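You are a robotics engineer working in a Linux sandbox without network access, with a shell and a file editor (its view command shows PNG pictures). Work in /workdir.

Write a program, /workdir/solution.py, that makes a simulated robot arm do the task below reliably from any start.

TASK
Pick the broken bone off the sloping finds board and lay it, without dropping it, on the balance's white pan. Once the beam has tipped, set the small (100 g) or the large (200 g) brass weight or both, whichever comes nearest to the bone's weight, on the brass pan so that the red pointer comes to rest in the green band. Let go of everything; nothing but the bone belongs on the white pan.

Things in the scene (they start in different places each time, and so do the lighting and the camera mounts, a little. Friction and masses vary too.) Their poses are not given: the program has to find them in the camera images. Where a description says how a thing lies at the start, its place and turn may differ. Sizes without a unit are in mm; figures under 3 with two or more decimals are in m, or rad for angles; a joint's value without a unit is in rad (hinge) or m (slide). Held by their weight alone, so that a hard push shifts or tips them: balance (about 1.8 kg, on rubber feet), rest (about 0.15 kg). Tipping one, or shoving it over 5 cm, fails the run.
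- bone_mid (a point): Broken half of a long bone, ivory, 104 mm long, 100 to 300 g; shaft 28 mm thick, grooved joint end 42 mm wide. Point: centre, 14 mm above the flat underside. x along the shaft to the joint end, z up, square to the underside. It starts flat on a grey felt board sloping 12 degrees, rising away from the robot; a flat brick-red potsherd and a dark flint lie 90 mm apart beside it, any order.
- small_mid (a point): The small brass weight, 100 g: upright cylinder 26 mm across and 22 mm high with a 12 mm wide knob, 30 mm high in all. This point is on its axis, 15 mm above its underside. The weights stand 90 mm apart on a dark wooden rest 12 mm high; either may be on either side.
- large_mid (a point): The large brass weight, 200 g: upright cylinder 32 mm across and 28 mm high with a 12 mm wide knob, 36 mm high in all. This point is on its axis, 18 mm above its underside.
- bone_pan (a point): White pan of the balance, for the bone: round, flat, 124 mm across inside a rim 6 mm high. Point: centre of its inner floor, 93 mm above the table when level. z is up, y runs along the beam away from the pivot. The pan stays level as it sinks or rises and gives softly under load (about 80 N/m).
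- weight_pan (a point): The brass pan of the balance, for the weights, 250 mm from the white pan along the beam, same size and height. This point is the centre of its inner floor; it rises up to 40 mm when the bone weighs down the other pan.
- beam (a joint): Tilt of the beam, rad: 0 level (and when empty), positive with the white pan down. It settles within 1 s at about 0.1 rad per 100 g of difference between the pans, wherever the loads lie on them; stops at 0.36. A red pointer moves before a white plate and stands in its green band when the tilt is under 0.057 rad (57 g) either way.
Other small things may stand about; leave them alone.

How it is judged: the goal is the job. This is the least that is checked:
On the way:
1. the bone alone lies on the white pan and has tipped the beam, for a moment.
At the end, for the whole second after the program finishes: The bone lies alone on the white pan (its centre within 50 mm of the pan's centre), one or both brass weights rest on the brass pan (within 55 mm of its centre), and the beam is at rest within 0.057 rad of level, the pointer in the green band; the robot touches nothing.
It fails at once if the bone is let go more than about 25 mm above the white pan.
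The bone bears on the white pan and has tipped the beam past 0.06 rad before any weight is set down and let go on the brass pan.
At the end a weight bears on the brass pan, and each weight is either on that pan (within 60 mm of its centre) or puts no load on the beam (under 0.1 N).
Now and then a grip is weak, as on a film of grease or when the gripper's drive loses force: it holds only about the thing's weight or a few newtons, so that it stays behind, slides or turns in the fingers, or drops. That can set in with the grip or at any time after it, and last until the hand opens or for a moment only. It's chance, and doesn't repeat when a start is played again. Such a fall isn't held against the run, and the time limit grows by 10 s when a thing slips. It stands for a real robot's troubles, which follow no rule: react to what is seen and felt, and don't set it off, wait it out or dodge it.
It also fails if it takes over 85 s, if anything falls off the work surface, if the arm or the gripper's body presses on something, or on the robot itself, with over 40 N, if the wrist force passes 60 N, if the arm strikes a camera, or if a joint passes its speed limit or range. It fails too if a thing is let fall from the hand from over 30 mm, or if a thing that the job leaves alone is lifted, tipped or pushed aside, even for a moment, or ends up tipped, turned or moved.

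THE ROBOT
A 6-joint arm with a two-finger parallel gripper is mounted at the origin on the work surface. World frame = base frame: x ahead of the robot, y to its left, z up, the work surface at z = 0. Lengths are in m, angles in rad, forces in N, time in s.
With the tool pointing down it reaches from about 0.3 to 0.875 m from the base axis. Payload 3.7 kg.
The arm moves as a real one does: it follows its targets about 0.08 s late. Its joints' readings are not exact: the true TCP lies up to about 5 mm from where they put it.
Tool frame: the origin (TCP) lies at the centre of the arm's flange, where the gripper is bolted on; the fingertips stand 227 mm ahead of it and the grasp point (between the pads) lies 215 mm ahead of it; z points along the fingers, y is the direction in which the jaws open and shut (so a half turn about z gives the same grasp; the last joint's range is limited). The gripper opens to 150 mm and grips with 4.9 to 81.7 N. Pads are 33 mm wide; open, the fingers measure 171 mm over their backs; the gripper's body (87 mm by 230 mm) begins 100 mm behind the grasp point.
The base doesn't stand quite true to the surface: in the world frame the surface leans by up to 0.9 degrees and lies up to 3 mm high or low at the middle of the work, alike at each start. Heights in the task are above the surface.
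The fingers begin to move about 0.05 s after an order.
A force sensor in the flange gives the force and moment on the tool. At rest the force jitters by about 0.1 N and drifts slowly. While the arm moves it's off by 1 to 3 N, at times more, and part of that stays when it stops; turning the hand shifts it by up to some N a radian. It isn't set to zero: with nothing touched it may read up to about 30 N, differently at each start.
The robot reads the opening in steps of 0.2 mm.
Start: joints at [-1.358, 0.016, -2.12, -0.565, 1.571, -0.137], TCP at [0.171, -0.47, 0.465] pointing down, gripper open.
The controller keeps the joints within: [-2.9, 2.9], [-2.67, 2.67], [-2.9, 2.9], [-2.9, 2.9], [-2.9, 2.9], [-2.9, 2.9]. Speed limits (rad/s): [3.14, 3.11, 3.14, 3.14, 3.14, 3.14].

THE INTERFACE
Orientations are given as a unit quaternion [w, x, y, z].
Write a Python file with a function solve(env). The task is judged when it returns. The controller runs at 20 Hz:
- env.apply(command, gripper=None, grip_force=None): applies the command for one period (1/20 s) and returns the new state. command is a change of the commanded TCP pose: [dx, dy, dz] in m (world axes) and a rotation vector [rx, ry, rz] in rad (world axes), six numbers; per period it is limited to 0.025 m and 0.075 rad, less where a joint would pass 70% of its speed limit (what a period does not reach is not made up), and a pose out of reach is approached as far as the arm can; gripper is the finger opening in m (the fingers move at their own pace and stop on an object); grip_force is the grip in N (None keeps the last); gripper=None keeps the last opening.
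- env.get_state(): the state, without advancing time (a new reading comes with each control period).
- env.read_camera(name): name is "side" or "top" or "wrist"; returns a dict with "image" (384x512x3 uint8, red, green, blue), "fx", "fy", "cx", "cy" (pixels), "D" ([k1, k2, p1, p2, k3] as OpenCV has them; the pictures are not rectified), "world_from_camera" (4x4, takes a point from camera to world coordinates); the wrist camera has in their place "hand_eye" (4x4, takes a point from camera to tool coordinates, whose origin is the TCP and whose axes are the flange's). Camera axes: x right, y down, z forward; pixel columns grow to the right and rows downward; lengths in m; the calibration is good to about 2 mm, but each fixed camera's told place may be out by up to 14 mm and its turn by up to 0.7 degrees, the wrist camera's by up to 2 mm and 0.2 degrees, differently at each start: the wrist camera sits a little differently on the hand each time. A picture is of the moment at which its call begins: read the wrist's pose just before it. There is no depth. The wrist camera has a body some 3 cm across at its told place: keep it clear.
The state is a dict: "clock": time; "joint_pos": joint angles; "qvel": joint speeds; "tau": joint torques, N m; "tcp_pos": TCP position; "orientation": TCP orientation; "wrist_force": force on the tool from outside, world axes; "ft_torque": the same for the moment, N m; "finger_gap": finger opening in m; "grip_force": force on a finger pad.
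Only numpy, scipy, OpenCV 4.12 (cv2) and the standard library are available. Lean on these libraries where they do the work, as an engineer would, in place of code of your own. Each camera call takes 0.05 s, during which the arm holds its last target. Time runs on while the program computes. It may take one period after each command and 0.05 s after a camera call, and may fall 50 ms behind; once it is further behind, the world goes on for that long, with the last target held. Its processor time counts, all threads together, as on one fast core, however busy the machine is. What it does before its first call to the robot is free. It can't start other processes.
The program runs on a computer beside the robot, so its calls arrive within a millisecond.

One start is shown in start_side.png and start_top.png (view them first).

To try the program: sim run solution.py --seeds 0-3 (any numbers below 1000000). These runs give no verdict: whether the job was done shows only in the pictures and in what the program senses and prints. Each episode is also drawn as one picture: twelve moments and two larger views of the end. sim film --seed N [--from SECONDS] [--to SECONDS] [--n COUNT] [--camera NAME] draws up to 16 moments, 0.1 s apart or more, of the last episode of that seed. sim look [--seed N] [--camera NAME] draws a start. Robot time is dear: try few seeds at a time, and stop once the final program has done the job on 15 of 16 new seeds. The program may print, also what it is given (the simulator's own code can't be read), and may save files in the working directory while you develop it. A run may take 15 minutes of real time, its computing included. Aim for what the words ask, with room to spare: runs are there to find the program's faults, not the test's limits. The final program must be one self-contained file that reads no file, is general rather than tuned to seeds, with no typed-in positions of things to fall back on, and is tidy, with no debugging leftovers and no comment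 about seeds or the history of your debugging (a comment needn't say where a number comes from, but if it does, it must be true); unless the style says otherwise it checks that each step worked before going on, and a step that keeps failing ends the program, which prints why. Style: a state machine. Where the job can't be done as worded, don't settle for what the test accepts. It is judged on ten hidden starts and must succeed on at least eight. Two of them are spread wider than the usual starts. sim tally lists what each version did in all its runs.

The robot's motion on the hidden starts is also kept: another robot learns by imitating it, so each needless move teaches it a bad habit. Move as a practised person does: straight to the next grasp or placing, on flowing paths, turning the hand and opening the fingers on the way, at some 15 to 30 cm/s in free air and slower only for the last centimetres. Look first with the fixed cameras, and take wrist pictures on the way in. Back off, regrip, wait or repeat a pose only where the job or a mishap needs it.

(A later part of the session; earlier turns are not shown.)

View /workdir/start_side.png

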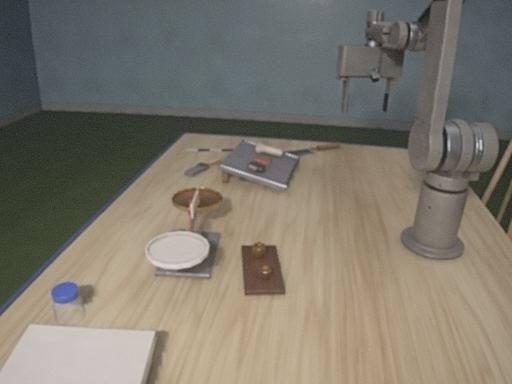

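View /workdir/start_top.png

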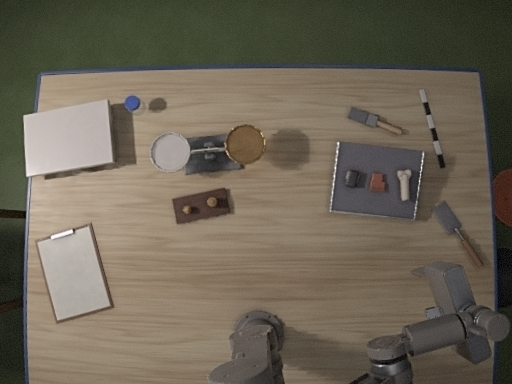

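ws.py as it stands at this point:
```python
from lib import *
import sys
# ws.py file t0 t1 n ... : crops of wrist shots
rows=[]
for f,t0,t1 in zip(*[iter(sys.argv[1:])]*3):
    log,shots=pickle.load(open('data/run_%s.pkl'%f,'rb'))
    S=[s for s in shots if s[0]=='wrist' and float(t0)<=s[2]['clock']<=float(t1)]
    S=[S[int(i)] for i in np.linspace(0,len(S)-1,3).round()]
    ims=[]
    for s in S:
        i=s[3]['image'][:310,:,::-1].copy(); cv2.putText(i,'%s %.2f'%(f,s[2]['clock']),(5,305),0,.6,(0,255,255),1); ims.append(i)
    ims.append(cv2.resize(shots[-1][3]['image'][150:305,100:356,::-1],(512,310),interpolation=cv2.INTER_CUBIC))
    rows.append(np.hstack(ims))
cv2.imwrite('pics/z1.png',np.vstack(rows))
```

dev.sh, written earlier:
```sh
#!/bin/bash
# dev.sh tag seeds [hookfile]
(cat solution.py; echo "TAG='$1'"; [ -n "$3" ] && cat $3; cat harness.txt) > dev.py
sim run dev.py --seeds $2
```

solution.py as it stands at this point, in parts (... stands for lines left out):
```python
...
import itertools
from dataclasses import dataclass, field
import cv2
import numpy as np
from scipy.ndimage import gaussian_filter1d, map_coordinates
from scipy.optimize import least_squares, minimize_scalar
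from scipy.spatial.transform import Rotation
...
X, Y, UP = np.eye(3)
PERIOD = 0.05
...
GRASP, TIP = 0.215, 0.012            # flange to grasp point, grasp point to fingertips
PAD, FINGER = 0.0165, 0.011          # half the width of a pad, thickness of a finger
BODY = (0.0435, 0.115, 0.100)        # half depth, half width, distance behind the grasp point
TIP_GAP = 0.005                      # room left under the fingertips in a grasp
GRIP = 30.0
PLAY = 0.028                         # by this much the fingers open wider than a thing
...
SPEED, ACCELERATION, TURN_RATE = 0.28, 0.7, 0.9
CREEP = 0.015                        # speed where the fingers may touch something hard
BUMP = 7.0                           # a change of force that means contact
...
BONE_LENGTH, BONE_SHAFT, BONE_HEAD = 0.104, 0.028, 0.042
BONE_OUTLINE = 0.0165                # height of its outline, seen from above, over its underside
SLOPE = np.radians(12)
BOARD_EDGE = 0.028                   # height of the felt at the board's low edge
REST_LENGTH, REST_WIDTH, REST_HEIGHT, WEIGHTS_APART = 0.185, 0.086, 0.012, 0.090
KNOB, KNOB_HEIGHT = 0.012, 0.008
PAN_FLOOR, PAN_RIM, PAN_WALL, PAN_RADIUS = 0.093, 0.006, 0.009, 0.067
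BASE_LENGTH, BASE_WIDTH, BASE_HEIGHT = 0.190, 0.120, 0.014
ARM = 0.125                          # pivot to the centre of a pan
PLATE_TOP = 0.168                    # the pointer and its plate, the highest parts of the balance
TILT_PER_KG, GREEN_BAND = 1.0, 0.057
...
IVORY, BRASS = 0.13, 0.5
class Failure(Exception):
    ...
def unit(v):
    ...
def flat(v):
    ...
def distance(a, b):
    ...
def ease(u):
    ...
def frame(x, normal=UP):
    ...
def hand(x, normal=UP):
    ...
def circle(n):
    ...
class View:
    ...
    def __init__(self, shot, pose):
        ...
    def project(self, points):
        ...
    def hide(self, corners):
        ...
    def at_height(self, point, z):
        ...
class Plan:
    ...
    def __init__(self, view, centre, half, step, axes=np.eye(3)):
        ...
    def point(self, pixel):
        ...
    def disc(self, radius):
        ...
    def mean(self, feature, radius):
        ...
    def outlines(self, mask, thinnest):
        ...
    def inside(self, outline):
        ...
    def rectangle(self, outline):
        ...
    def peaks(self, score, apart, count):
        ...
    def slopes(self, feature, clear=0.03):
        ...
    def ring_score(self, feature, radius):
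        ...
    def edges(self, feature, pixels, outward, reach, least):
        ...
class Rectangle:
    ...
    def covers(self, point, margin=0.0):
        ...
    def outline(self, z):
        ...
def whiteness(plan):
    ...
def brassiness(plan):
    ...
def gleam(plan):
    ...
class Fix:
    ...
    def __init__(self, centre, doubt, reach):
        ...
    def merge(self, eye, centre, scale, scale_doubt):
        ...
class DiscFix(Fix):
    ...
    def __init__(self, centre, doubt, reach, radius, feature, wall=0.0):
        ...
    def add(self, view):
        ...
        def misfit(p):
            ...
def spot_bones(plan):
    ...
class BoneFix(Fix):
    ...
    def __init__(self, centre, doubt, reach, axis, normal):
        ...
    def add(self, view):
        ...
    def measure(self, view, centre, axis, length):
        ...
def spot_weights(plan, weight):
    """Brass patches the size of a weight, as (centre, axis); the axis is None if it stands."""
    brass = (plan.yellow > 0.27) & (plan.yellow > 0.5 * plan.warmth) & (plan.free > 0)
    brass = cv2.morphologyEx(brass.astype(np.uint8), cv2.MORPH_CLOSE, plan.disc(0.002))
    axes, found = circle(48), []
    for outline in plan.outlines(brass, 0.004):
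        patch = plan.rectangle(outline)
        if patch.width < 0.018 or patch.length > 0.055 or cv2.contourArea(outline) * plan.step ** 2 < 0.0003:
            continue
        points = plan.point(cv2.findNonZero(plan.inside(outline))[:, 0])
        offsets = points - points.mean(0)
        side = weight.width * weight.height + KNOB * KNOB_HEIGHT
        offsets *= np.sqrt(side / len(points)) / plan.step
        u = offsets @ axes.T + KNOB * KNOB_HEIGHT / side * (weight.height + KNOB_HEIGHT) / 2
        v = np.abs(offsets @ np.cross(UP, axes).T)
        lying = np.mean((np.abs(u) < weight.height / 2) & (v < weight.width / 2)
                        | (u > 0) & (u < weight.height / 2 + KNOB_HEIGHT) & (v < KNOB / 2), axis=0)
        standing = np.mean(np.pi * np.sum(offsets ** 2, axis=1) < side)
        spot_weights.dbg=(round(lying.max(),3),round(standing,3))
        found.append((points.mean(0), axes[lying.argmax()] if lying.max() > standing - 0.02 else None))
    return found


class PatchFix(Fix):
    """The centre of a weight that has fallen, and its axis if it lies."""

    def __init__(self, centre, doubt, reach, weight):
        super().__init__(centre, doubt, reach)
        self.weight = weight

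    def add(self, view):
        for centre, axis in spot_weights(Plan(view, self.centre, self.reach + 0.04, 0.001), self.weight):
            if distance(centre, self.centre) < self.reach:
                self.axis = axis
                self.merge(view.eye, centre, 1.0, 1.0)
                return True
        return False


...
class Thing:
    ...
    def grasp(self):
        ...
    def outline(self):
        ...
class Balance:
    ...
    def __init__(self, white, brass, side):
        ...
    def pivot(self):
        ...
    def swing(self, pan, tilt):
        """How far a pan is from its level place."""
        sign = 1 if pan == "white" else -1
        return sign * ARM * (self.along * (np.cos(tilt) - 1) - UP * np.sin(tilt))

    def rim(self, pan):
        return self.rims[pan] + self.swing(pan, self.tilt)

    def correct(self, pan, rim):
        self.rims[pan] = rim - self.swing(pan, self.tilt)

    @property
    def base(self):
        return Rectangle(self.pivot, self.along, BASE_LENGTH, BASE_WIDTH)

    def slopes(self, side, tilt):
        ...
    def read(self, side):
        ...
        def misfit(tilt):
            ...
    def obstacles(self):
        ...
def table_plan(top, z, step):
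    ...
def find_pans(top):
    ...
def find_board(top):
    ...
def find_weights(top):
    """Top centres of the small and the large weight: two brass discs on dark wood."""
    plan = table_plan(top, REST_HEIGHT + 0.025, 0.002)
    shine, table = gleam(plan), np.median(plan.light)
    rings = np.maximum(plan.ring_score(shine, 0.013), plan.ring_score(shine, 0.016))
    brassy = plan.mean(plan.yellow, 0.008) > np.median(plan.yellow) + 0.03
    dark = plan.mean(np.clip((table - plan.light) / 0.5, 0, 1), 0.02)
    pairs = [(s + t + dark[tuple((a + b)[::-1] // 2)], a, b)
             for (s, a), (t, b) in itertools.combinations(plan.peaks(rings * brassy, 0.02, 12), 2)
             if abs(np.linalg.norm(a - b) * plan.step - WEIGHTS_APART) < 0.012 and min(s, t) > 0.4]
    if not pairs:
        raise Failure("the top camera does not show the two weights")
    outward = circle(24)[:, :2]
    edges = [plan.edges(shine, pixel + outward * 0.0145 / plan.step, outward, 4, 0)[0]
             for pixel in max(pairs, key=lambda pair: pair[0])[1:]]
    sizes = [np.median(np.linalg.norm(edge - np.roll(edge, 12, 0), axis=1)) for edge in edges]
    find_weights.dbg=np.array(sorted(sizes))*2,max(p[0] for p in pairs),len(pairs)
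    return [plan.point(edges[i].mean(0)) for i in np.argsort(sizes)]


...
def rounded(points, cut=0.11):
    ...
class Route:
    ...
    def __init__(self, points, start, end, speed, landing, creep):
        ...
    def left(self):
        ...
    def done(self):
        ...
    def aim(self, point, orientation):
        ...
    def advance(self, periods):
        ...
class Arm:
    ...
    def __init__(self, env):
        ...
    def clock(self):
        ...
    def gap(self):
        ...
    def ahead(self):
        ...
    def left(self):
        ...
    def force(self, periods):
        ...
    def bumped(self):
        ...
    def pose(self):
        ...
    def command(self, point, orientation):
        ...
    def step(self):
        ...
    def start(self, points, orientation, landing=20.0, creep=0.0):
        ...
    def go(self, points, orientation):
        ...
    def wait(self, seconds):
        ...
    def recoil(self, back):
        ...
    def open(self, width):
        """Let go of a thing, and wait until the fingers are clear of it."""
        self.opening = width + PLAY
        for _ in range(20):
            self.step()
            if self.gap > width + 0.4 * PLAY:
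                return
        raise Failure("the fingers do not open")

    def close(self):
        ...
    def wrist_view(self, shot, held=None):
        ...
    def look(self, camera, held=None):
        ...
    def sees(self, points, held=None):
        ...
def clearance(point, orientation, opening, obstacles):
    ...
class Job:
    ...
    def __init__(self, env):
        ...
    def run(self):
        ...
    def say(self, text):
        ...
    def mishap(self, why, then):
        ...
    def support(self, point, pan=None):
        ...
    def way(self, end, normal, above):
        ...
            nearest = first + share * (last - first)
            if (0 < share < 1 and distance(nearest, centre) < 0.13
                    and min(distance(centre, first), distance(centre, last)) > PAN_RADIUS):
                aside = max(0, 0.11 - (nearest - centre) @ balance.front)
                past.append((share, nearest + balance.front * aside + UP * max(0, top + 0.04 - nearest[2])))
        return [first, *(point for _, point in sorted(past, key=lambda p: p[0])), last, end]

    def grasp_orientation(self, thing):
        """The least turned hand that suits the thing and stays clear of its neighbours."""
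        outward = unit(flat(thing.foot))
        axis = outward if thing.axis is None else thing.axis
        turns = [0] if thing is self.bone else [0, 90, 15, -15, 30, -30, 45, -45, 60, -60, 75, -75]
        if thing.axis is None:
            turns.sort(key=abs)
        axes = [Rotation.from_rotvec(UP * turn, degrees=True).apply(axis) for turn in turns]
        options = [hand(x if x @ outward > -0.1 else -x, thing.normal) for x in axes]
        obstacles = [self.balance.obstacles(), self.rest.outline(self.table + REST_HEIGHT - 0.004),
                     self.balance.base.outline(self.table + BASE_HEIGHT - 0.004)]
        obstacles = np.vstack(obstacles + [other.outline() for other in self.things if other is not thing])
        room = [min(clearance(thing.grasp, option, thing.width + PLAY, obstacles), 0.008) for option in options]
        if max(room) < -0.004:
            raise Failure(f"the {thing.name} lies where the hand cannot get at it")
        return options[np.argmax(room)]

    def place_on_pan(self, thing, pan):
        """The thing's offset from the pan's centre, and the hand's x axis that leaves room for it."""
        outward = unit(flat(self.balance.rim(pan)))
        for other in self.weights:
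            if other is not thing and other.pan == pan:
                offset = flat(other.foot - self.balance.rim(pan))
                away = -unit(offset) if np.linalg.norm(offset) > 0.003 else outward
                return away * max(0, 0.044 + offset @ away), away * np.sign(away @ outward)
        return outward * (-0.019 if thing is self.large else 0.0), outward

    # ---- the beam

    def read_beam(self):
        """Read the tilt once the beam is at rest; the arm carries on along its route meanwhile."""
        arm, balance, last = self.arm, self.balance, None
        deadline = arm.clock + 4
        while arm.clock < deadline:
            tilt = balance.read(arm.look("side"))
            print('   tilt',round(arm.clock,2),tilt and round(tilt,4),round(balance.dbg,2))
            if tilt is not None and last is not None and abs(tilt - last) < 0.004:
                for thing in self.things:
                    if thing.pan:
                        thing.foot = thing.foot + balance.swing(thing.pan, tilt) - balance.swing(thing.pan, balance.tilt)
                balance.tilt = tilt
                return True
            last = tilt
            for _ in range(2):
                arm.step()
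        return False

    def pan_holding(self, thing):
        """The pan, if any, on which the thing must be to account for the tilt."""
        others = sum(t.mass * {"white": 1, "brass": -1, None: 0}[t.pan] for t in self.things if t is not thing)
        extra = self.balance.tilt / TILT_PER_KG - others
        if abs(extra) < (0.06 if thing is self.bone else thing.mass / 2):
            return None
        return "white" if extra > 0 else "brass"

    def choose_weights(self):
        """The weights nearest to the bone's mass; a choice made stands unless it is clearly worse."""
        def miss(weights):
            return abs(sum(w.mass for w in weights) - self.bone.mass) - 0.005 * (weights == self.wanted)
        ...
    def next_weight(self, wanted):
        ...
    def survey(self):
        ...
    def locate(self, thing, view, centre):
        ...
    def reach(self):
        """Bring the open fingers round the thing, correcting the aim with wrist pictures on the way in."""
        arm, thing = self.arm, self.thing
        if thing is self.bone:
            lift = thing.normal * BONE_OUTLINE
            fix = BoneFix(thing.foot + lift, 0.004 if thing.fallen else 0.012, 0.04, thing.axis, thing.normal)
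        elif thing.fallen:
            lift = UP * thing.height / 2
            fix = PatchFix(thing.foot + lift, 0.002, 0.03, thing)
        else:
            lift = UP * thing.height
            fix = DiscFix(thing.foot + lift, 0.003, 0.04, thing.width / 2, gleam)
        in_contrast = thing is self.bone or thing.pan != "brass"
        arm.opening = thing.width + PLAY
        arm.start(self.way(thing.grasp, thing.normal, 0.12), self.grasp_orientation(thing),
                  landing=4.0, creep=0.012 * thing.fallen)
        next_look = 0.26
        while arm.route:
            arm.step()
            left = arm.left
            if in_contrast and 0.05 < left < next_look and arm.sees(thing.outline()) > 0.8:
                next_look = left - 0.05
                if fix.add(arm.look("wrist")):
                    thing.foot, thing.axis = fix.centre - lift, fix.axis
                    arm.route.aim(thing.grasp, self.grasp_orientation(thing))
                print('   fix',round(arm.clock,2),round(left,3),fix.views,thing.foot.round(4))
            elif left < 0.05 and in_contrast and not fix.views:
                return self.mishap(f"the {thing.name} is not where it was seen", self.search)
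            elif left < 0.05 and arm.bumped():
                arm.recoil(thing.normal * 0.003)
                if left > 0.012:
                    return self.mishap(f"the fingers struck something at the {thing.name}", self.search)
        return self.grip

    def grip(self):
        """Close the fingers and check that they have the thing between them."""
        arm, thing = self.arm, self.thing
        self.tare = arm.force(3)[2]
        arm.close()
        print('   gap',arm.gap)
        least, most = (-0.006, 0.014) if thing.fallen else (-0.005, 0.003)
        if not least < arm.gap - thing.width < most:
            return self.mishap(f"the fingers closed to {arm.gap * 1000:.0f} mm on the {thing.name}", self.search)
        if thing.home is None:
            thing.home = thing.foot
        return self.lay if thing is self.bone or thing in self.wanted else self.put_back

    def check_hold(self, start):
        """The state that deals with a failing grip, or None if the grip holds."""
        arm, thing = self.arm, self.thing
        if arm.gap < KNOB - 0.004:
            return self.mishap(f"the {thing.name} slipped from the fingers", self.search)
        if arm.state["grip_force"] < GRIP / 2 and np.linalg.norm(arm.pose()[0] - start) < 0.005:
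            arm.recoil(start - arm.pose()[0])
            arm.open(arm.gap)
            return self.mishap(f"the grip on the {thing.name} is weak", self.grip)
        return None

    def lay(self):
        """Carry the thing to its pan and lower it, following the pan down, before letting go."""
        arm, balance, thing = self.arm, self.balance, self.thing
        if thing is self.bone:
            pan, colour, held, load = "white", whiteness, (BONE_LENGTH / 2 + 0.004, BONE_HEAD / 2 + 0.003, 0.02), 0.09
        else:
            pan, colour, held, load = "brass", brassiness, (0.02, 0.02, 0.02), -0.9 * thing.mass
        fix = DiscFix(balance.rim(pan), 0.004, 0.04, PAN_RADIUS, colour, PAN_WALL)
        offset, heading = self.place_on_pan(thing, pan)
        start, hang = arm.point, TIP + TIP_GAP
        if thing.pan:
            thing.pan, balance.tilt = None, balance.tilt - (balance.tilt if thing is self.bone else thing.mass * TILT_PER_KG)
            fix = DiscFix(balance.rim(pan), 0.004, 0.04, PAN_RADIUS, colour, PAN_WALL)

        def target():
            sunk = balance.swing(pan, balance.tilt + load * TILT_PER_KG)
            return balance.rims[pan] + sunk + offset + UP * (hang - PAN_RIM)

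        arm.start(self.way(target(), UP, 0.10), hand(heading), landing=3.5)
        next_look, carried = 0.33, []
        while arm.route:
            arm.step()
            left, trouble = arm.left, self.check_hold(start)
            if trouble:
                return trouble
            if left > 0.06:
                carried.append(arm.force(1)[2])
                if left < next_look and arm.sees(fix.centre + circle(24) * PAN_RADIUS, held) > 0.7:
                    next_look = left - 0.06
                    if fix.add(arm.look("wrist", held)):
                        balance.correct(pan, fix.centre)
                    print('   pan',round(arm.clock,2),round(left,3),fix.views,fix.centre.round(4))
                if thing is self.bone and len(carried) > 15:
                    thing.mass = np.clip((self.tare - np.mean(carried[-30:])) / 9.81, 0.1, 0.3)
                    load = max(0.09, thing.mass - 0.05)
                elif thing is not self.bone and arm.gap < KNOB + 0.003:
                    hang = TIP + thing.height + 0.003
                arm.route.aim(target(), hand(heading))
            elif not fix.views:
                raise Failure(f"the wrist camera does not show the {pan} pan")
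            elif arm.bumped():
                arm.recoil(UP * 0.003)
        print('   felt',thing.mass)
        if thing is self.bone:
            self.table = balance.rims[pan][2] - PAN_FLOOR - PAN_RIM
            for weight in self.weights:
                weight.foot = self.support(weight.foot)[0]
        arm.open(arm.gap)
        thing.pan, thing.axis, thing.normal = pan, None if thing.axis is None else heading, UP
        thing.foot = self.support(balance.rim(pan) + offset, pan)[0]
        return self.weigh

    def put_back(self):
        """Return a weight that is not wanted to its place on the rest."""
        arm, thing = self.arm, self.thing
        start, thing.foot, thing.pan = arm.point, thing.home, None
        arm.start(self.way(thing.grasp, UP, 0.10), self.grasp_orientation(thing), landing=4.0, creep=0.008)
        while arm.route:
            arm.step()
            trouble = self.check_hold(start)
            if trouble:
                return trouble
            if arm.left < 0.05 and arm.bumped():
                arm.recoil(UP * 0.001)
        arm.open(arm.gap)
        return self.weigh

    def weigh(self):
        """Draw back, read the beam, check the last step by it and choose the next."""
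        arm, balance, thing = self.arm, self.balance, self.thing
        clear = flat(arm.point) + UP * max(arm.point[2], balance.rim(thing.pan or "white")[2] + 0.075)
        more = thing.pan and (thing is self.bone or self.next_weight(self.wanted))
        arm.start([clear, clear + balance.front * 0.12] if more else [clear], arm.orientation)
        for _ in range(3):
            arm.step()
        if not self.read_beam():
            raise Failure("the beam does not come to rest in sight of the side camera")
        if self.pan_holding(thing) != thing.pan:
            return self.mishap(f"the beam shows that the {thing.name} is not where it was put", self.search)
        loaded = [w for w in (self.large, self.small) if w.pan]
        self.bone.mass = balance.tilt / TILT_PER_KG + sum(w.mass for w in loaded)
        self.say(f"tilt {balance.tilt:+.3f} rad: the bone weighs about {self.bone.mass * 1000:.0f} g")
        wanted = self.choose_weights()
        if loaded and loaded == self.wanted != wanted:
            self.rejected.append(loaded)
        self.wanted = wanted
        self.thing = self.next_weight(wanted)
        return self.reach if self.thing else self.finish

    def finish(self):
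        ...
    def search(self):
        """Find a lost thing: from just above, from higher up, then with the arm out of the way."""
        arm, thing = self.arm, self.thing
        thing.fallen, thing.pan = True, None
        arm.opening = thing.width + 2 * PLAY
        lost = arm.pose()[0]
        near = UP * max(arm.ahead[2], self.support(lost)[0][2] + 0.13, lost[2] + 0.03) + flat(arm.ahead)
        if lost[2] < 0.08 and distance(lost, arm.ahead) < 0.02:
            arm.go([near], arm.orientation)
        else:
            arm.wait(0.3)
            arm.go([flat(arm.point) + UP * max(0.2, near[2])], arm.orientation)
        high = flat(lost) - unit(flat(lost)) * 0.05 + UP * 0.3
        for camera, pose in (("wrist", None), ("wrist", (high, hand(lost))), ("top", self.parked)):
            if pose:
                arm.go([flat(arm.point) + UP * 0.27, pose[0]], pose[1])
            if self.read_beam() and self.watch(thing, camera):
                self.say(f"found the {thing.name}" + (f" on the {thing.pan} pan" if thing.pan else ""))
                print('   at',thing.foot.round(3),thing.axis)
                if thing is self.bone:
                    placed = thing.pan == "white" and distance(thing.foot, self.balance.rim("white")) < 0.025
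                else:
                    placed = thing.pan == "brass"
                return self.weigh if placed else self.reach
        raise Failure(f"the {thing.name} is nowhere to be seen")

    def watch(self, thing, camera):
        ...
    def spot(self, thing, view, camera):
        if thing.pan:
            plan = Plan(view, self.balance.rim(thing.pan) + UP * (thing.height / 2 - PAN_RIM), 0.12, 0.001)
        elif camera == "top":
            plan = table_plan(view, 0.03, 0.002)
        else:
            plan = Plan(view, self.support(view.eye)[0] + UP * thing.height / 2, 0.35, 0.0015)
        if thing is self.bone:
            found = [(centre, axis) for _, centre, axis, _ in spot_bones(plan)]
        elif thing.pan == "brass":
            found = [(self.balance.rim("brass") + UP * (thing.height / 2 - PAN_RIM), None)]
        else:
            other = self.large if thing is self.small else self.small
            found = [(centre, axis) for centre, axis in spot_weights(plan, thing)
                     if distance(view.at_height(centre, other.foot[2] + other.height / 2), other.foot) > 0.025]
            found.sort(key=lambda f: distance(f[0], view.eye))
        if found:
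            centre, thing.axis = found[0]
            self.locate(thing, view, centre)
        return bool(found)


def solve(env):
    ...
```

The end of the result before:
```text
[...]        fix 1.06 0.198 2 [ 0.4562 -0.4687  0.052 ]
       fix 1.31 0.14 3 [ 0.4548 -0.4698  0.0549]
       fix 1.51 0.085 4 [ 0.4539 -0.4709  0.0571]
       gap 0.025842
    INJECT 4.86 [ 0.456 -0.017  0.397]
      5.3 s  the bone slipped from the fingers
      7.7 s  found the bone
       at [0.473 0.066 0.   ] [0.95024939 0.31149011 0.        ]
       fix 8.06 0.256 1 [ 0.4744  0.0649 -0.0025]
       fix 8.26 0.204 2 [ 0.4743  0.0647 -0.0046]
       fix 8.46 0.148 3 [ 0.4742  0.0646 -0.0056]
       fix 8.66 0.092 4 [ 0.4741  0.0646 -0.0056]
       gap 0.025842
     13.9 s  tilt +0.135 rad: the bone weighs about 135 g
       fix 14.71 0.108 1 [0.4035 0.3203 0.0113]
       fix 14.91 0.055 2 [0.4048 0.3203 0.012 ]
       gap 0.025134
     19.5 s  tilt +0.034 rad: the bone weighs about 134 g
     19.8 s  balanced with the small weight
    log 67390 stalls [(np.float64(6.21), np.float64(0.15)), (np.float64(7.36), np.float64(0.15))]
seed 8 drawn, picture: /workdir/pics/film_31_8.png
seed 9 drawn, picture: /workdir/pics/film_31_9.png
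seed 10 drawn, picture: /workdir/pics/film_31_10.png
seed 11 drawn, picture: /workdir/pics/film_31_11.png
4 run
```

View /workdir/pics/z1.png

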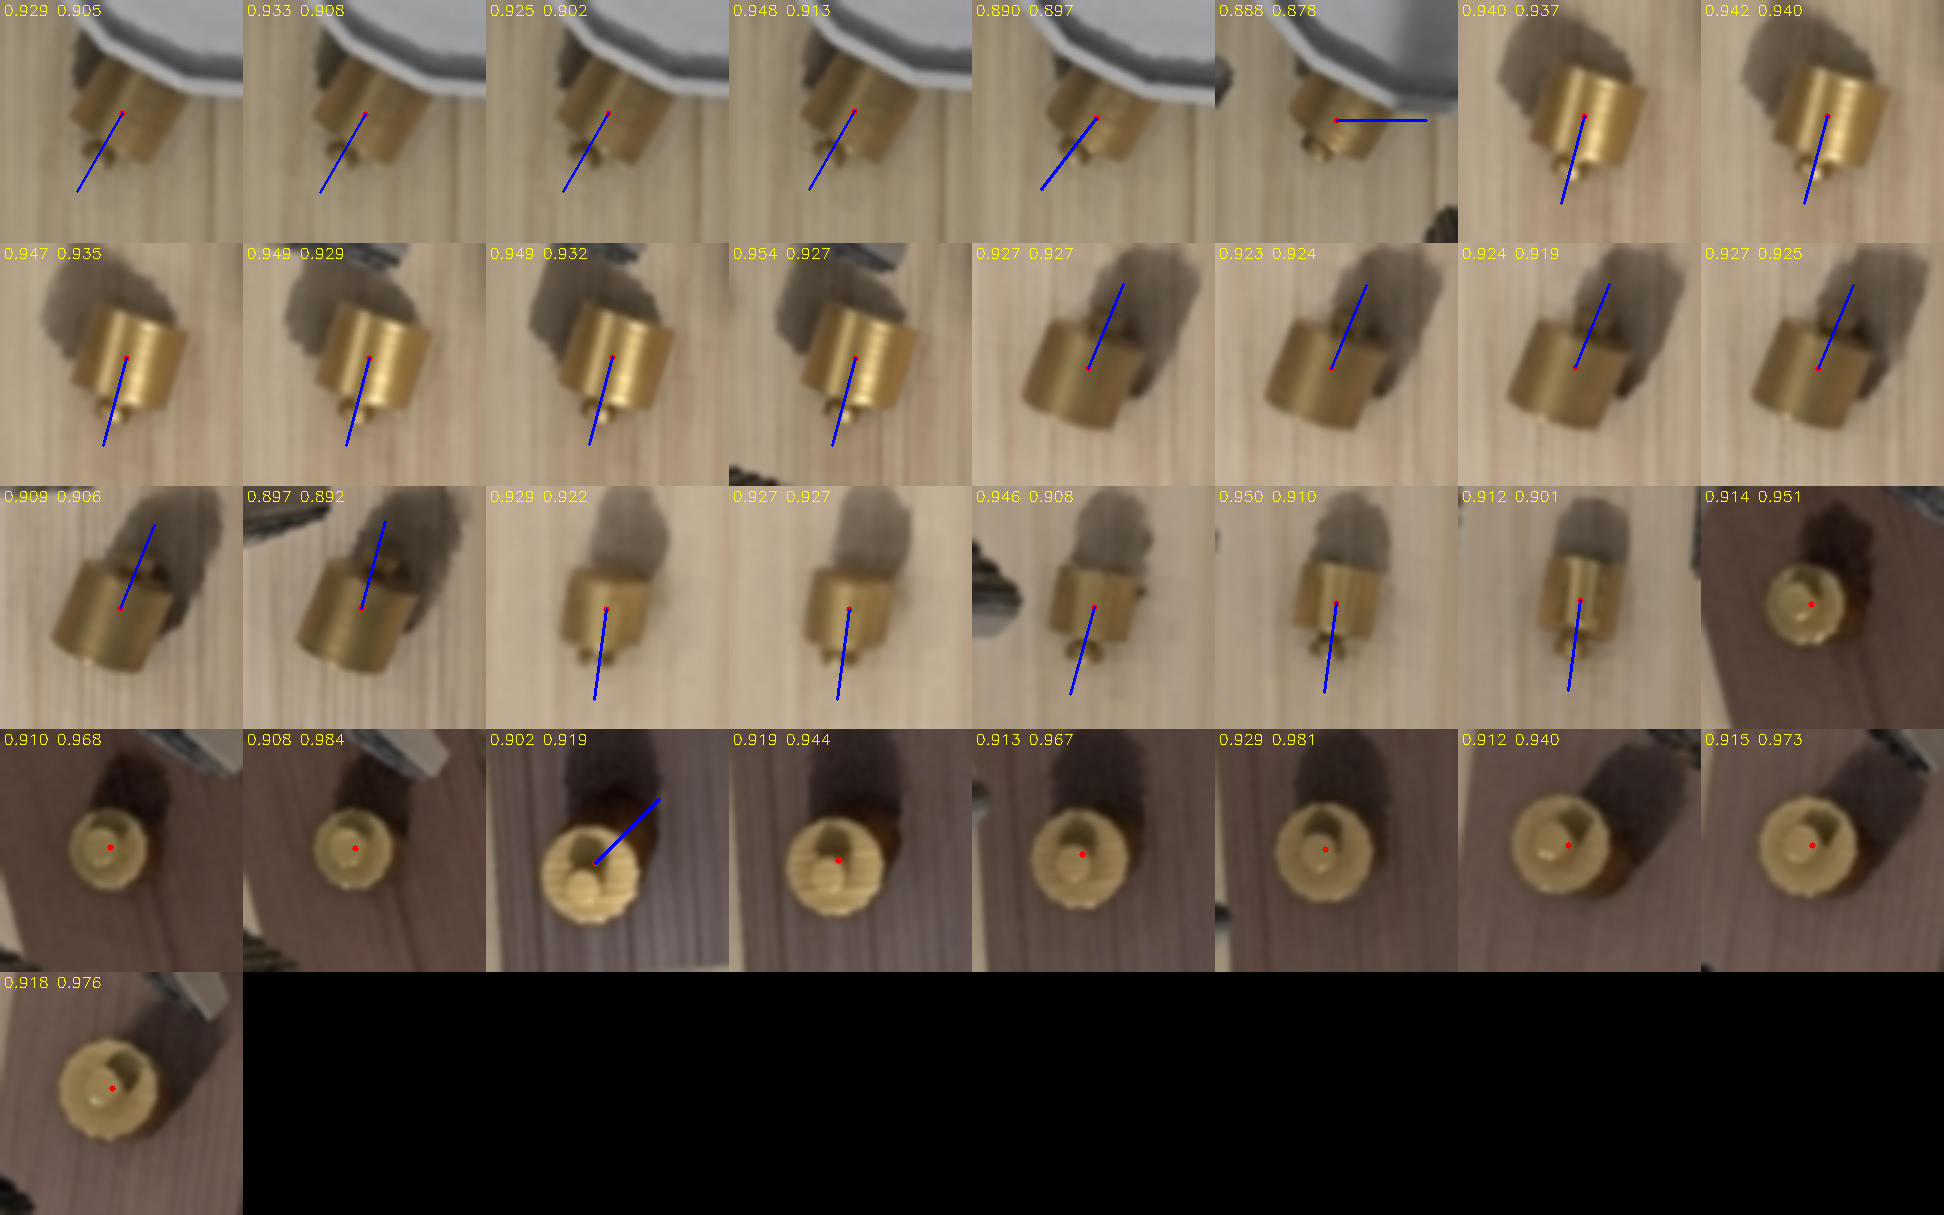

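```bash
cd /workdir; python3 ws.py b_96523 5 7 b_80201 6 9.2 b_02197 5 7.8 b_67390 6 8.7; cp pics/z1.png pics/z3.png;  python3 ws.py b_80201 14.5 15.5 b_67390 14 15.2 w_74650 8 9 b_80201 12 13.5
```

View /workdir/pics/z3.png

View /workdir/pics/z1.png

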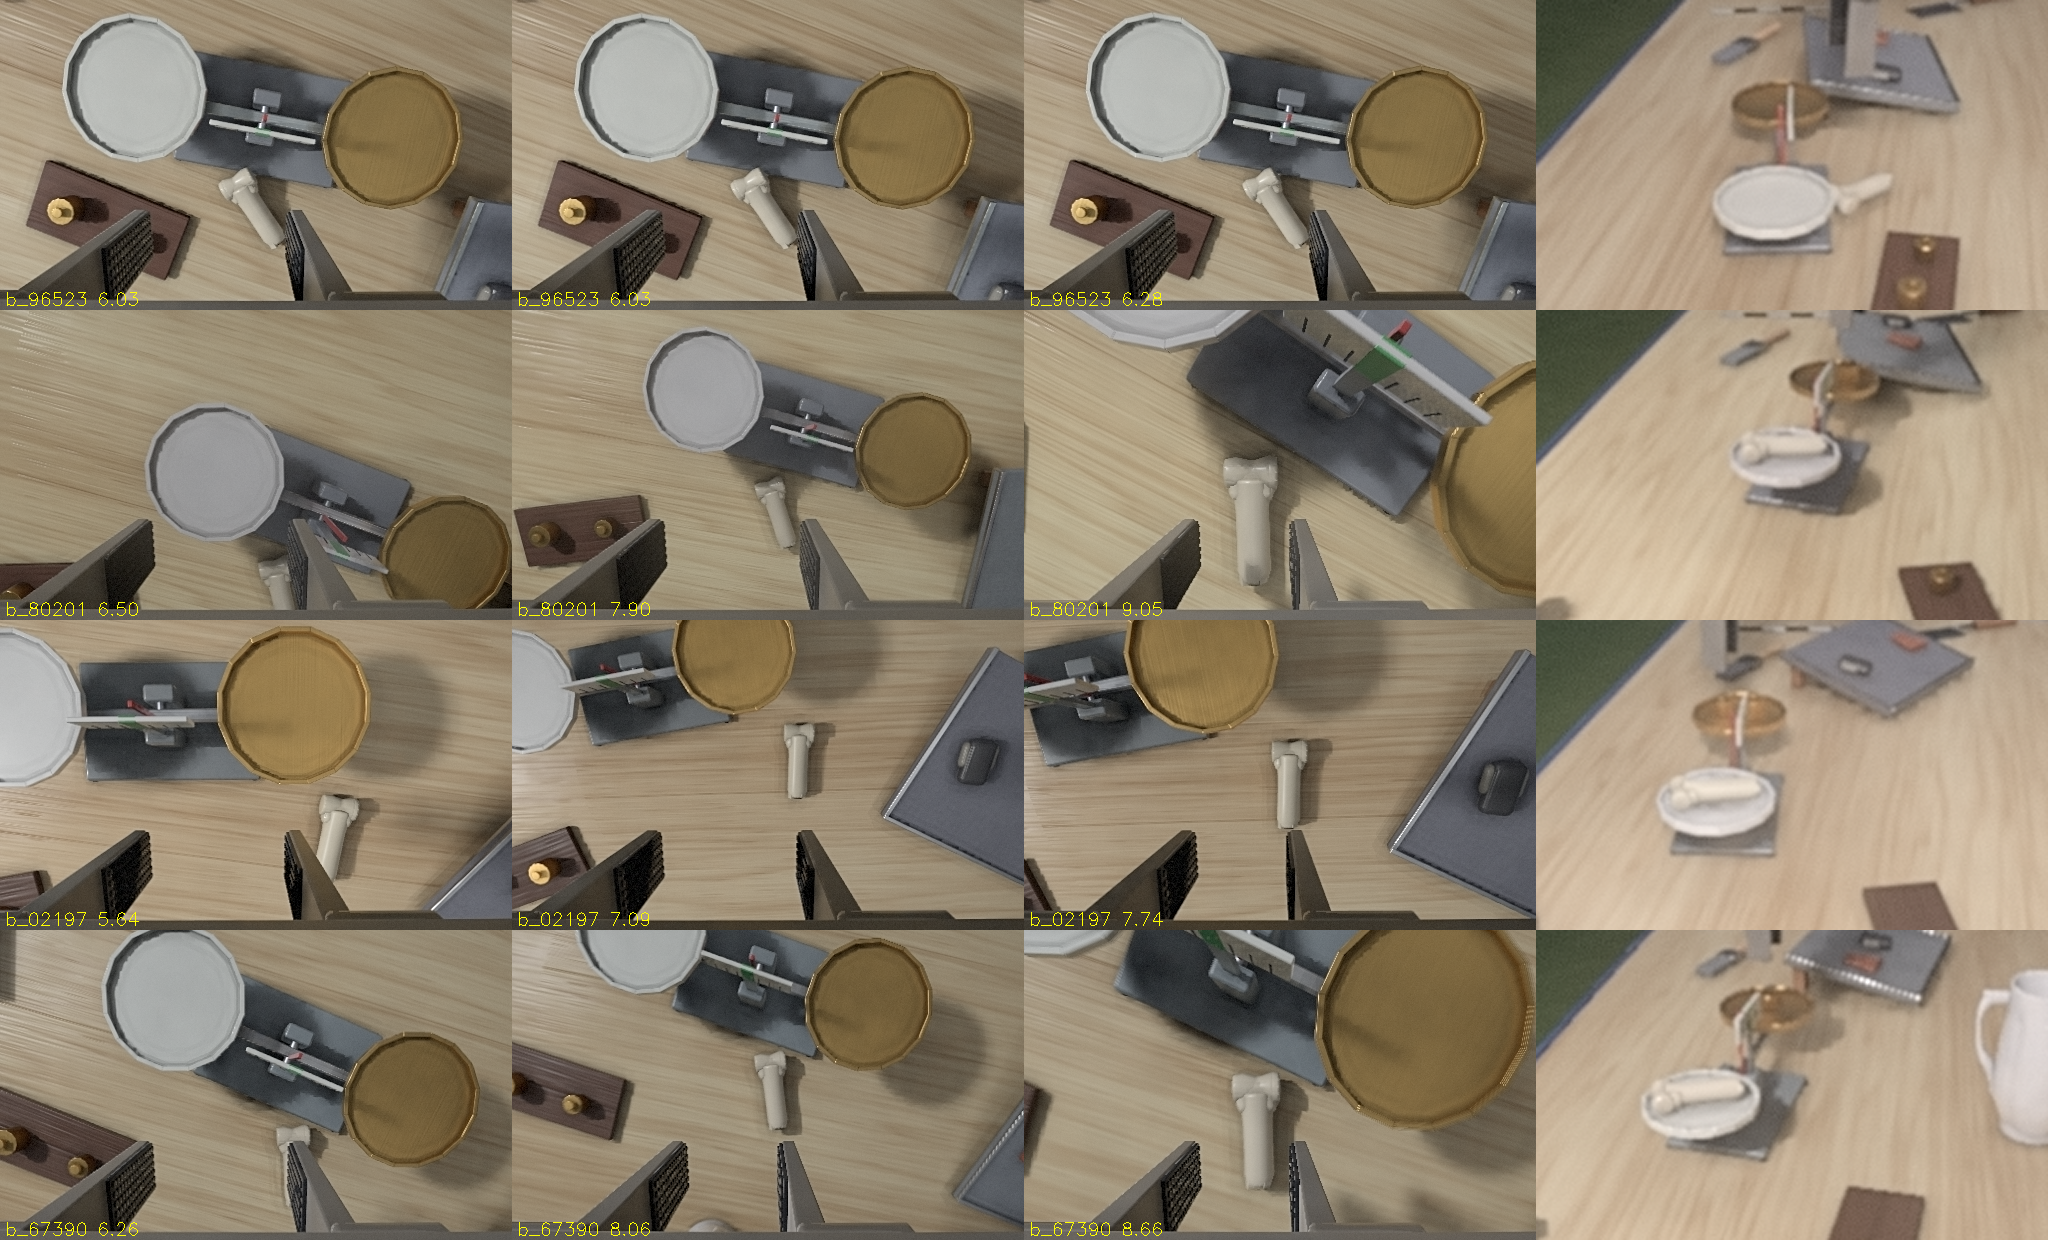

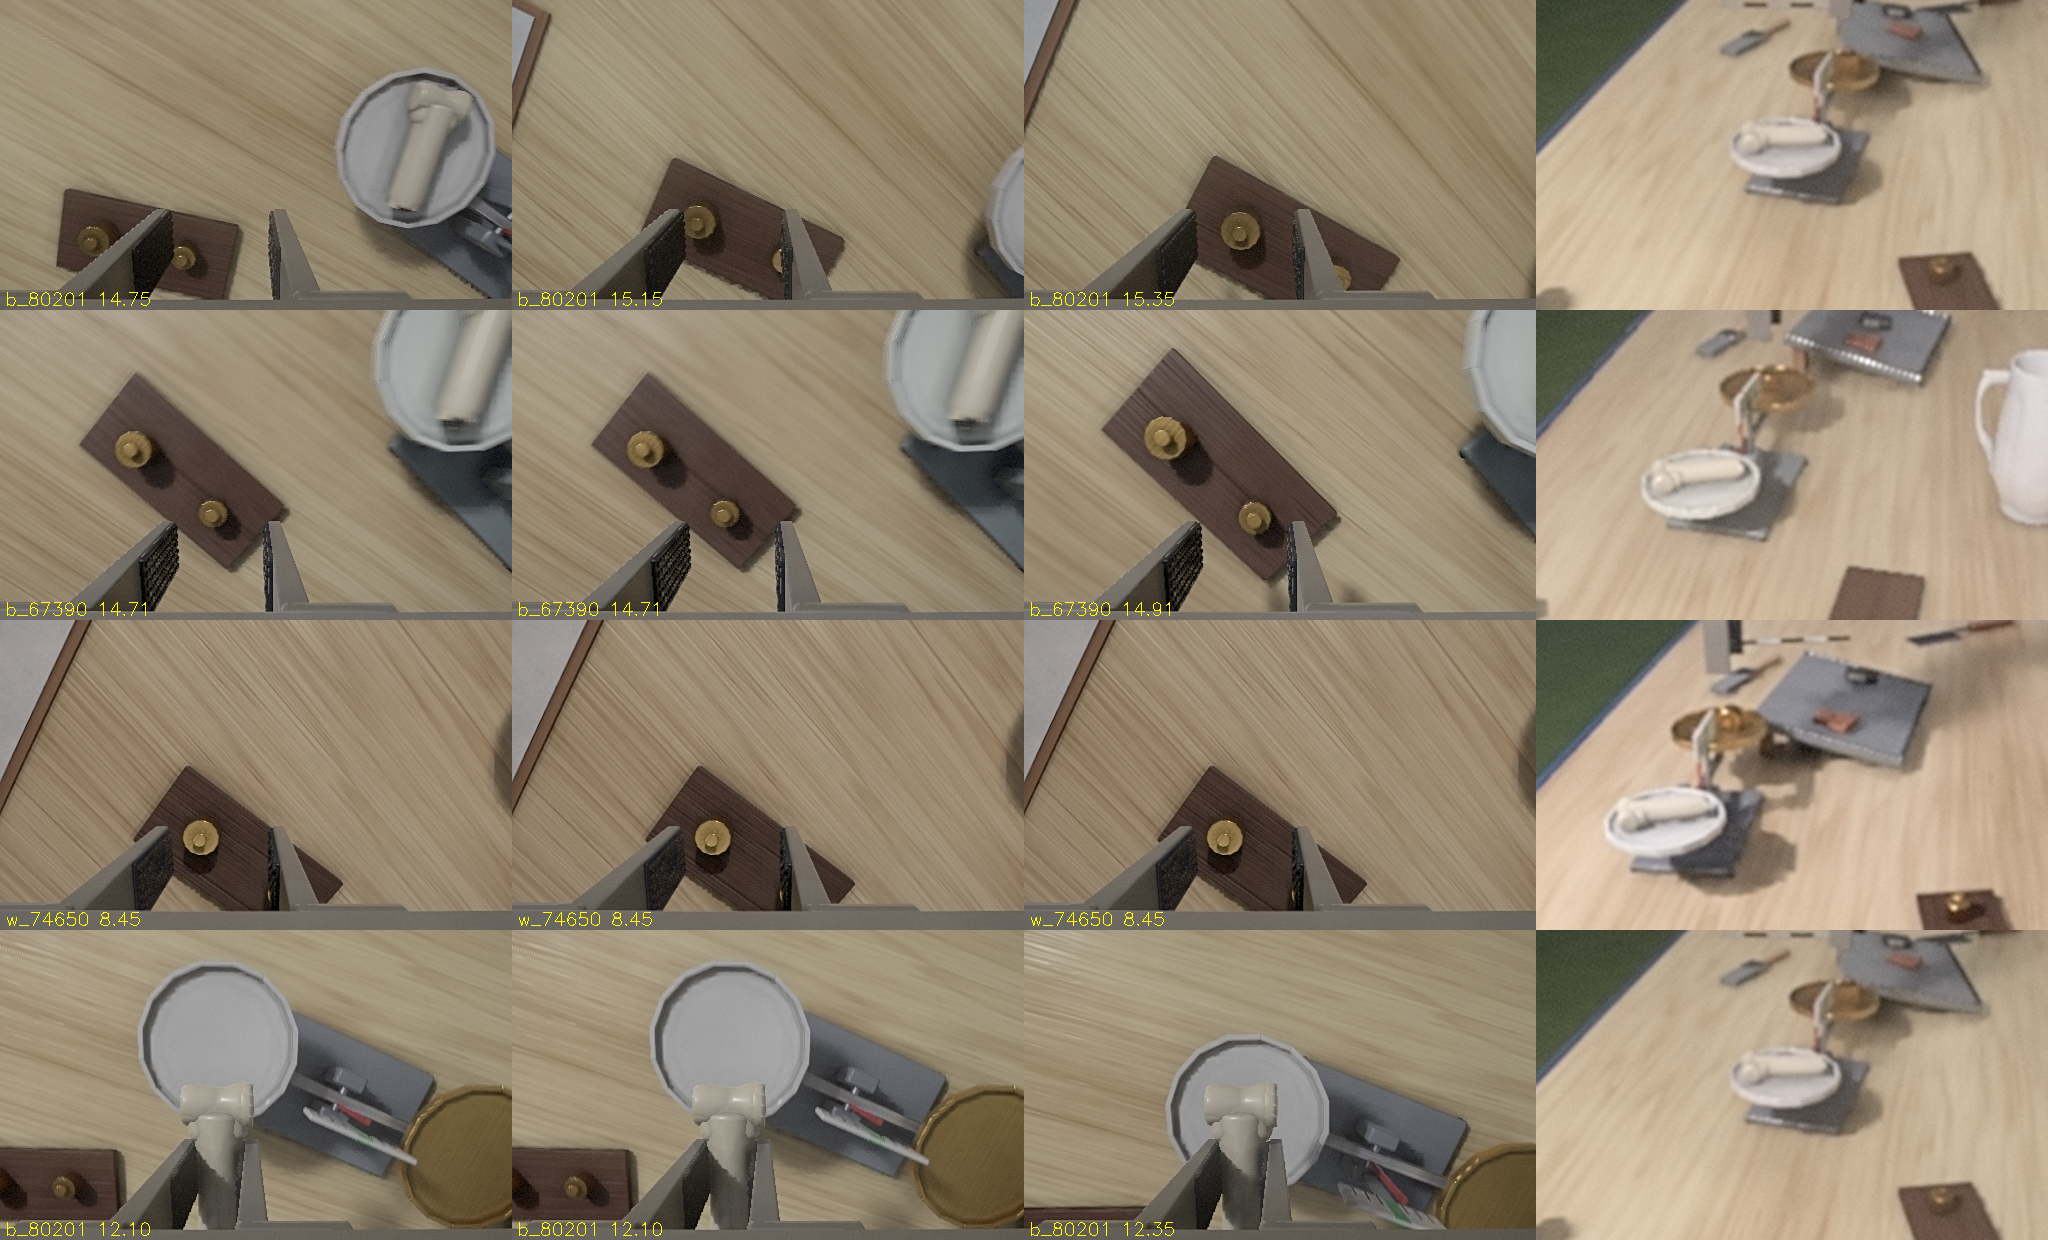

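```bash
cd /workdir; python3 - <<'E'
s=open('solution.py').read()
def rep(a,b,n=1):
    global s
    assert s.count(a)==1,(s.count(a),a)
    s=s.replace(a,b)
def between(a,b,new):
    global s
    i=s.index(a); j=s.index(b,i); s=s[:i]+new+s[j:]
rep('''                self.axis = axis
                self.merge''','''                self.axis = self.axis if self.views else axis
                self.merge''')
rep('''class PatchFix(Fix):''','''def spot_on_brass(plan, weight, others):
    """The centre of a weight on the brass pan: the busiest patch of its smooth floor."""
    points = plan.point(np.indices(plan.free.shape).T.swapaxes(0, 1)[..., ::-1][..., ::-1])
    floor = distance(points, plan.point(plan.middle)) < PAN_RADIUS - 0.011
    for other in others:
        floor &= distance(points, plan.view.at_height(other.foot + UP * other.height / 2, plan.origin[2])) > 0.024
    busy = np.hypot(*plan.slopes(plan.light, 0.08)) * floor
    return plan.point(cv2.minMaxLoc(plan.mean(busy, weight.width / 2 + 0.002))[3])


class PatchFix(Fix):'''.replace("np.indices(plan.free.shape).T.swapaxes(0, 1)[..., ::-1][..., ::-1]","np.dstack(np.indices(plan.free.shape)[::-1])"))
rep('''    def correct(self, pan, rim):
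        self.rims[pan] = rim - self.swing(pan, self.tilt)
''','''    def fix(self, pan):
        return DiscFix(self.rim(pan), 0.004, 0.04, PAN_RADIUS,
                       whiteness if pan == "white" else brassiness, PAN_WALL)

    def correct(self, pan, rim):
        self.rims[pan] = rim - self.swing(pan, self.tilt)
''')
between("    def grasp_orientation","    def place_on_pan",'''    def plan_grasp(self, thing):
        """The hand's orientation and opening: as square to the thing as its neighbours allow."""
        outward = unit(flat(thing.foot))
        turns = sorted(range(-75, 91, 15), key=abs)
        if thing is self.bone:
            turns = turns[:7] if thing.fallen else [0]
        elif thing.axis is not None:
            turns.sort(key=lambda turn: min(abs(turn), 91 - abs(turn)))
        obstacles = [self.balance.obstacles(), self.rest.outline(self.table + REST_HEIGHT - 0.004),
                     self.balance.base.outline(self.table + BASE_HEIGHT - 0.004)]
        obstacles = np.vstack(obstacles + [other.outline() for other in self.things if other is not thing])
        best = (-0.004, None)
        for turn in np.radians(turns):
            x = Rotation.from_rotvec(UP * turn).apply(outward if thing.axis is None else thing.axis)
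            askew = 0 if thing.axis is None else 0.026 * abs(np.sin(2 * turn))
            grasp = hand(x if x @ outward > -0.1 else -x, thing.normal), thing.width + PLAY + askew
            room = clearance(thing.grasp, *grasp, obstacles)
            if room > 0.006:
                return grasp
            best = max(best, (room, grasp), key=lambda option: option[0])
        if best[1] is None:
            raise Failure(f"the {thing.name} lies where the hand cannot get at it")
        return best[1]

    def realign(self, shift):
        """Pass a correction by the wrist camera on to the rest of what the top camera saw."""
        for rectangle in (self.board, self.rest):
            rectangle.centre = rectangle.centre + shift
        for pan in self.balance.rims:
            self.balance.rims[pan] = self.balance.rims[pan] + shift
        for weight in self.weights:
            weight.foot = self.support(weight.foot + shift)[0]

''')
between("    def read_beam","    def pan_holding",'''    def read_beam(self):
        """Read the tilt once the beam is at rest; the arm carries on along its route meanwhile."""
        arm, balance, tilts = self.arm, self.balance, []
        while len(tilts) < 15 and tilts[-2:] != [None, None]:
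            tilts.append(balance.read(arm.look("side")))
            print('   tilt',round(arm.clock,2),tilts[-1] and round(tilts[-1],4),round(balance.dbg,2))
            if len(tilts) > 1 and None not in tilts[-2:] and abs(tilts[-1] - tilts[-2]) < 0.004:
                self.set_tilt(tilts[-1])
                return True
            for _ in range(2):
                arm.step()
        return False

    def set_tilt(self, tilt):
        for thing in self.things:
            if thing.pan:
                thing.foot = (thing.foot + self.balance.swing(thing.pan, tilt)
                              - self.balance.swing(thing.pan, self.balance.tilt))
        self.balance.tilt = tilt

    def tilt_without(self, thing):
        return TILT_PER_KG * sum(other.mass * (1 if other.pan == "white" else -1)
                                 for other in self.things if other.pan and other is not thing)

''')
between("        others = sum(t.mass *","        if abs(extra)","        extra = (self.balance.tilt - self.tilt_without(thing)) / TILT_PER_KG\n")
rep('''        arm.opening = thing.width + PLAY
        arm.start(self.way(thing.grasp, thing.normal, 0.12), self.grasp_orientation(thing),
                  landing=4.0, creep=0.012 * thing.fallen)
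        next_look = 0.26
''','''        orientation, arm.opening = self.plan_grasp(thing)
        arm.start(self.way(thing.grasp, thing.normal, 0.12), orientation, landing=4.0, creep=0.012 * thing.fallen)
        next_look, surveyed = 0.26, thing.foot
''')
rep('''                    arm.route.aim(thing.grasp, self.grasp_orientation(thing))
''','''                    if fix.views == 1 or thing is self.bone:
                        orientation, arm.opening = self.plan_grasp(thing)
                    arm.route.aim(thing.grasp, orientation)
''')
rep('''self.search)
        return self.grip
''','''self.search)
        if thing is self.bone and not thing.fallen:
            self.realign(flat(thing.foot - surveyed))
        return self.grip
''')
rep('''            thing.home = thing.foot
''','''            thing.home = thing.foot
        if thing.pan:
            thing.pan = None
            self.set_tilt(self.tilt_without(thing))
''')
between('''        if thing is self.bone:
            pan, colour''','''        def target''','''        if thing is self.bone:
            pan, held, load = "white", (BONE_LENGTH / 2 + 0.004, BONE_HEAD / 2 + 0.003, 0.02), 0.09
        else:
            pan, held, load = "brass", (0.02, 0.02, 0.02), -0.9 * thing.mass
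        fix, (offset, heading) = balance.fix(pan), self.place_on_pan(thing, pan)
        start, hang = arm.point, TIP + TIP_GAP

''')
rep('''                        balance.correct(pan, fix.centre)
''','''                        if thing is self.bone:
                            self.table = fix.centre[2] - PAN_FLOOR - PAN_RIM
                            self.realign(fix.centre - balance.rim(pan))
                        balance.correct(pan, fix.centre)
''')
between('''        if thing is self.bone:
            self.table = balance''','''        arm.open(arm.gap)''','')
rep('''                raise Failure(f"the wrist camera does not show the {pan} pan")
''','''                arm.go([arm.ahead + UP * 0.04, fix.centre + UP * 0.14 + balance.front * 0.1], arm.orientation)
                return self.mishap(f"the wrist camera does not show the {pan} pan", self.lay)
''')
rep('''        start, thing.foot, thing.pan = arm.point, thing.home, None
        arm.start(self.way(thing.grasp, UP, 0.10), self.grasp_orientation(thing), landing=4.0, creep=0.008)''','''        start, thing.foot = arm.point, thing.home + UP * 0.002
        arm.start(self.way(thing.grasp, UP, 0.10), self.plan_grasp(thing)[0], landing=4.0, creep=0.008)''')
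rep('''            raise Failure("the beam does not come to rest in sight of the side camera")
''','''            arm.go([arm.ahead, flat(balance.rim("brass")) + UP * 0.24], arm.orientation)
            return self.mishap("the beam is not at rest in sight of the side camera", self.weigh)
''')
between("        thing.fallen, thing.pan = True, None","                self.say(f\"found",'''        thing.fallen, thing.pan = True, None
        arm.opening = thing.width + 2 * PLAY
        lost, clear = arm.pose()[0], flat(arm.ahead) + UP * max(arm.ahead[2], PLATE_TOP + 0.04)
        back = -unit(flat(arm.orientation.apply(X)))
        looks = [("wrist", [clear, flat(lost) + back * 0.06 + UP * 0.23], arm.orientation),
                 ("wrist", [flat(lost) + back * 0.03 + UP * 0.33], hand(-back)),
                 ("top", [self.parked[0]], self.parked[1])]
        if np.linalg.norm(lost - thing.grasp) < 0.07:
            looks.insert(0, ("wrist", [thing.grasp + thing.normal * 0.12], arm.orientation))
            looks[1][1][0] = flat(lost) + UP * clear[2]
        for camera, points, orientation in looks:
            arm.go(points, orientation)
            self.read_beam()
            if self.watch(thing, camera):
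''')
rep('''            found = [(self.balance.rim("brass") + UP * (thing.height / 2 - PAN_RIM), None)]
''','''            others = [w for w in self.weights if w is not thing and w.pan == "brass"]
            found = [(spot_on_brass(plan, thing, others), None)]
''')
rep('''        if thing.pan:
            plan = Plan(view, self.balance.rim(thing.pan) + UP * (thing.height / 2 - PAN_RIM), 0.12, 0.001)
''','''        if thing.pan:
            fix = self.balance.fix(thing.pan)
            if not fix.add(view):
                return False
            if camera == "wrist":
                self.balance.correct(thing.pan, fix.centre)
            plan = Plan(view, fix.centre + UP * (thing.height / 2 - PAN_RIM), 0.12, 0.001)
''')
rep('''            if self.gap > width + 0.4 * PLAY:''','''            if self.gap > width + 0.4 * PLAY:''')
s=s.replace("        spot_weights.dbg=(round(lying.max(),3),round(standing,3))\n","")
s='\n'.join(l for l in s.split('\n') if 'find_weights.dbg' not in l)
open('solution.py','w').write(s)
E
./dev.sh n 12-23 > out.txt; grep -v "  pan \|tilt [0-9]\|felt\|  fix\|gap\|drawn\|printed" out.txt
```

```text
seed 12: ran (24.11 s, 0.06 s of it while the program computed)
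  peaks (forces smoothed over 0.04 s; joint_speed as a share of its limit): {'wrist_N': 4.26, 'joint_speed': 0.54}
      7.1 s  tilt +0.268 rad: the bone weighs about 268 g
     13.7 s  tilt +0.065 rad: the bone weighs about 265 g
     17.4 s  the grip on the small weight is weak
     18.3 s  the grip on the small weight is weak
     22.4 s  tilt -0.037 rad: the bone weighs about 263 g
     22.7 s  balanced with the large weight and the small weight
    log 80085 stalls []
seed 13: ran (15.42 s, 0.07 s of it while the program computed)
  peaks (forces smoothed over 0.04 s; joint_speed as a share of its limit): {'wrist_N': 3.68, 'joint_speed': 0.3}
      7.7 s  tilt +0.229 rad: the bone weighs about 229 g
     13.7 s  tilt +0.026 rad: the bone weighs about 226 g
     14.0 s  balanced with the large weight
    log 98959 stalls []
seed 14: ran (20.49 s, 0.09 s of it while the program computed)
  peaks (forces smoothed over 0.04 s; joint_speed as a share of its limit): {'wrist_N': 4.42, 'joint_speed': 0.45}
      7.5 s  tilt +0.308 rad: the bone weighs about 308 g
     12.9 s  tilt +0.109 rad: the bone weighs about 309 g
     18.8 s  tilt +0.012 rad: the bone weighs about 312 g
     19.1 s  balanced with the large weight and the small weight
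    log 94724 stalls []
seed 15: ran (14.62 s, 0.07 s of it while the program computed)
  peaks (forces smoothed over 0.04 s; joint_speed as a share of its limit): {'wrist_N': 3.33, 'joint_speed': 0.37}
      6.8 s  tilt +0.186 rad: the bone weighs about 186 g
     12.9 s  tilt -0.029 rad: the bone weighs about 171 g
     13.2 s  balanced with the large weight
    log 76590 stalls []
seed 16: ran (15.4 s)
  peaks (forces smoothed over 0.04 s; joint_speed as a share of its limit): {'wrist_N': 4.1, 'joint_speed': 0.35}
      7.6 s  tilt +0.262 rad: the bone weighs about 262 g
     13.2 s  tilt +0.046 rad: the bone weighs about 246 g
     14.0 s  balanced with the large weight
    log 69805 stalls []
seed 17: ran (15.59 s, 0.09 s of it while the program computed)
  peaks (forces smoothed over 0.04 s; joint_speed as a share of its limit): {'wrist_N': 3.91, 'joint_speed': 0.4}
      3.2 s  the grip on the bone is weak
      8.3 s  tilt +0.214 rad: the bone weighs about 214 g
     13.8 s  tilt +0.017 rad: the bone weighs about 217 g
     14.2 s  balanced with the large weight
    log 98115 stalls []
seed 18: ran (14.37 s, 0.07 s of it while the program computed)
  peaks (forces smoothed over 0.04 s; joint_speed as a share of its limit): {'wrist_N': 3.59, 'joint_speed': 0.39}
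      7.4 s  tilt +0.186 rad: the bone weighs about 186 g
     12.8 s  tilt -0.015 rad: the bone weighs about 185 g
     13.0 s  balanced with the large weight
    log 87603 stalls []
seed 19: ran (15.85 s)
  peaks (forces smoothed over 0.04 s; joint_speed as a share of its limit): {'wrist_N': 3.32, 'joint_speed': 0.49}
      3.8 s  the grip on the bone is weak
      7.7 s  tilt +0.132 rad: the bone weighs about 132 g
     14.2 s  tilt +0.032 rad: the bone weighs about 132 g
     14.4 s  balanced with the small weight
    log 02286 stalls []
seed 20: ran (14.4 s, 0.1 s of it while the program computed)
  peaks (forces smoothed over 0.04 s; joint_speed as a share of its limit): {'wrist_N': 3.23, 'joint_speed': 0.32}
      7.3 s  tilt +0.149 rad: the bone weighs about 149 g
     12.7 s  tilt +0.052 rad: the bone weighs about 152 g
     13.0 s  balanced with the small weight
    log 97377 stalls []
seed 21: ran (21.36 s, 0.06 s of it while the program computed)
  peaks (forces smoothed over 0.04 s; joint_speed as a share of its limit): {'wrist_N': 3.84, 'joint_speed': 0.38}
      7.4 s  tilt +0.255 rad: the bone weighs about 255 g
     13.4 s  tilt +0.060 rad: the bone weighs about 260 g
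     19.7 s  tilt -0.037 rad: the bone weighs about 263 g
     20.0 s  balanced with the large weight and the small weight
    log 96331 stalls []
seed 22: ran (15.44 s, 0.09 s of it while the program computed)
  peaks (forces smoothed over 0.04 s; joint_speed as a share of its limit): {'wrist_N': 3.06, 'joint_speed': 0.38}
      7.7 s  tilt +0.131 rad: the bone weighs about 131 g
     13.7 s  tilt +0.031 rad: the bone weighs about 131 g
     14.0 s  balanced with the small weight
    log 63817 stalls []
seed 23: ran (15.73 s, 0.08 s of it while the program computed)
  peaks (forces smoothed over 0.04 s; joint_speed as a share of its limit): {'wrist_N': 3.8, 'joint_speed': 0.4}
      3.2 s  the grip on the bone is weak
      8.9 s  tilt +0.234 rad: the bone weighs about 234 g
     14.0 s  tilt +0.035 rad: the bone weighs about 235 g
     14.3 s  balanced with the large weight
    log 86385 stalls []
12 run
```

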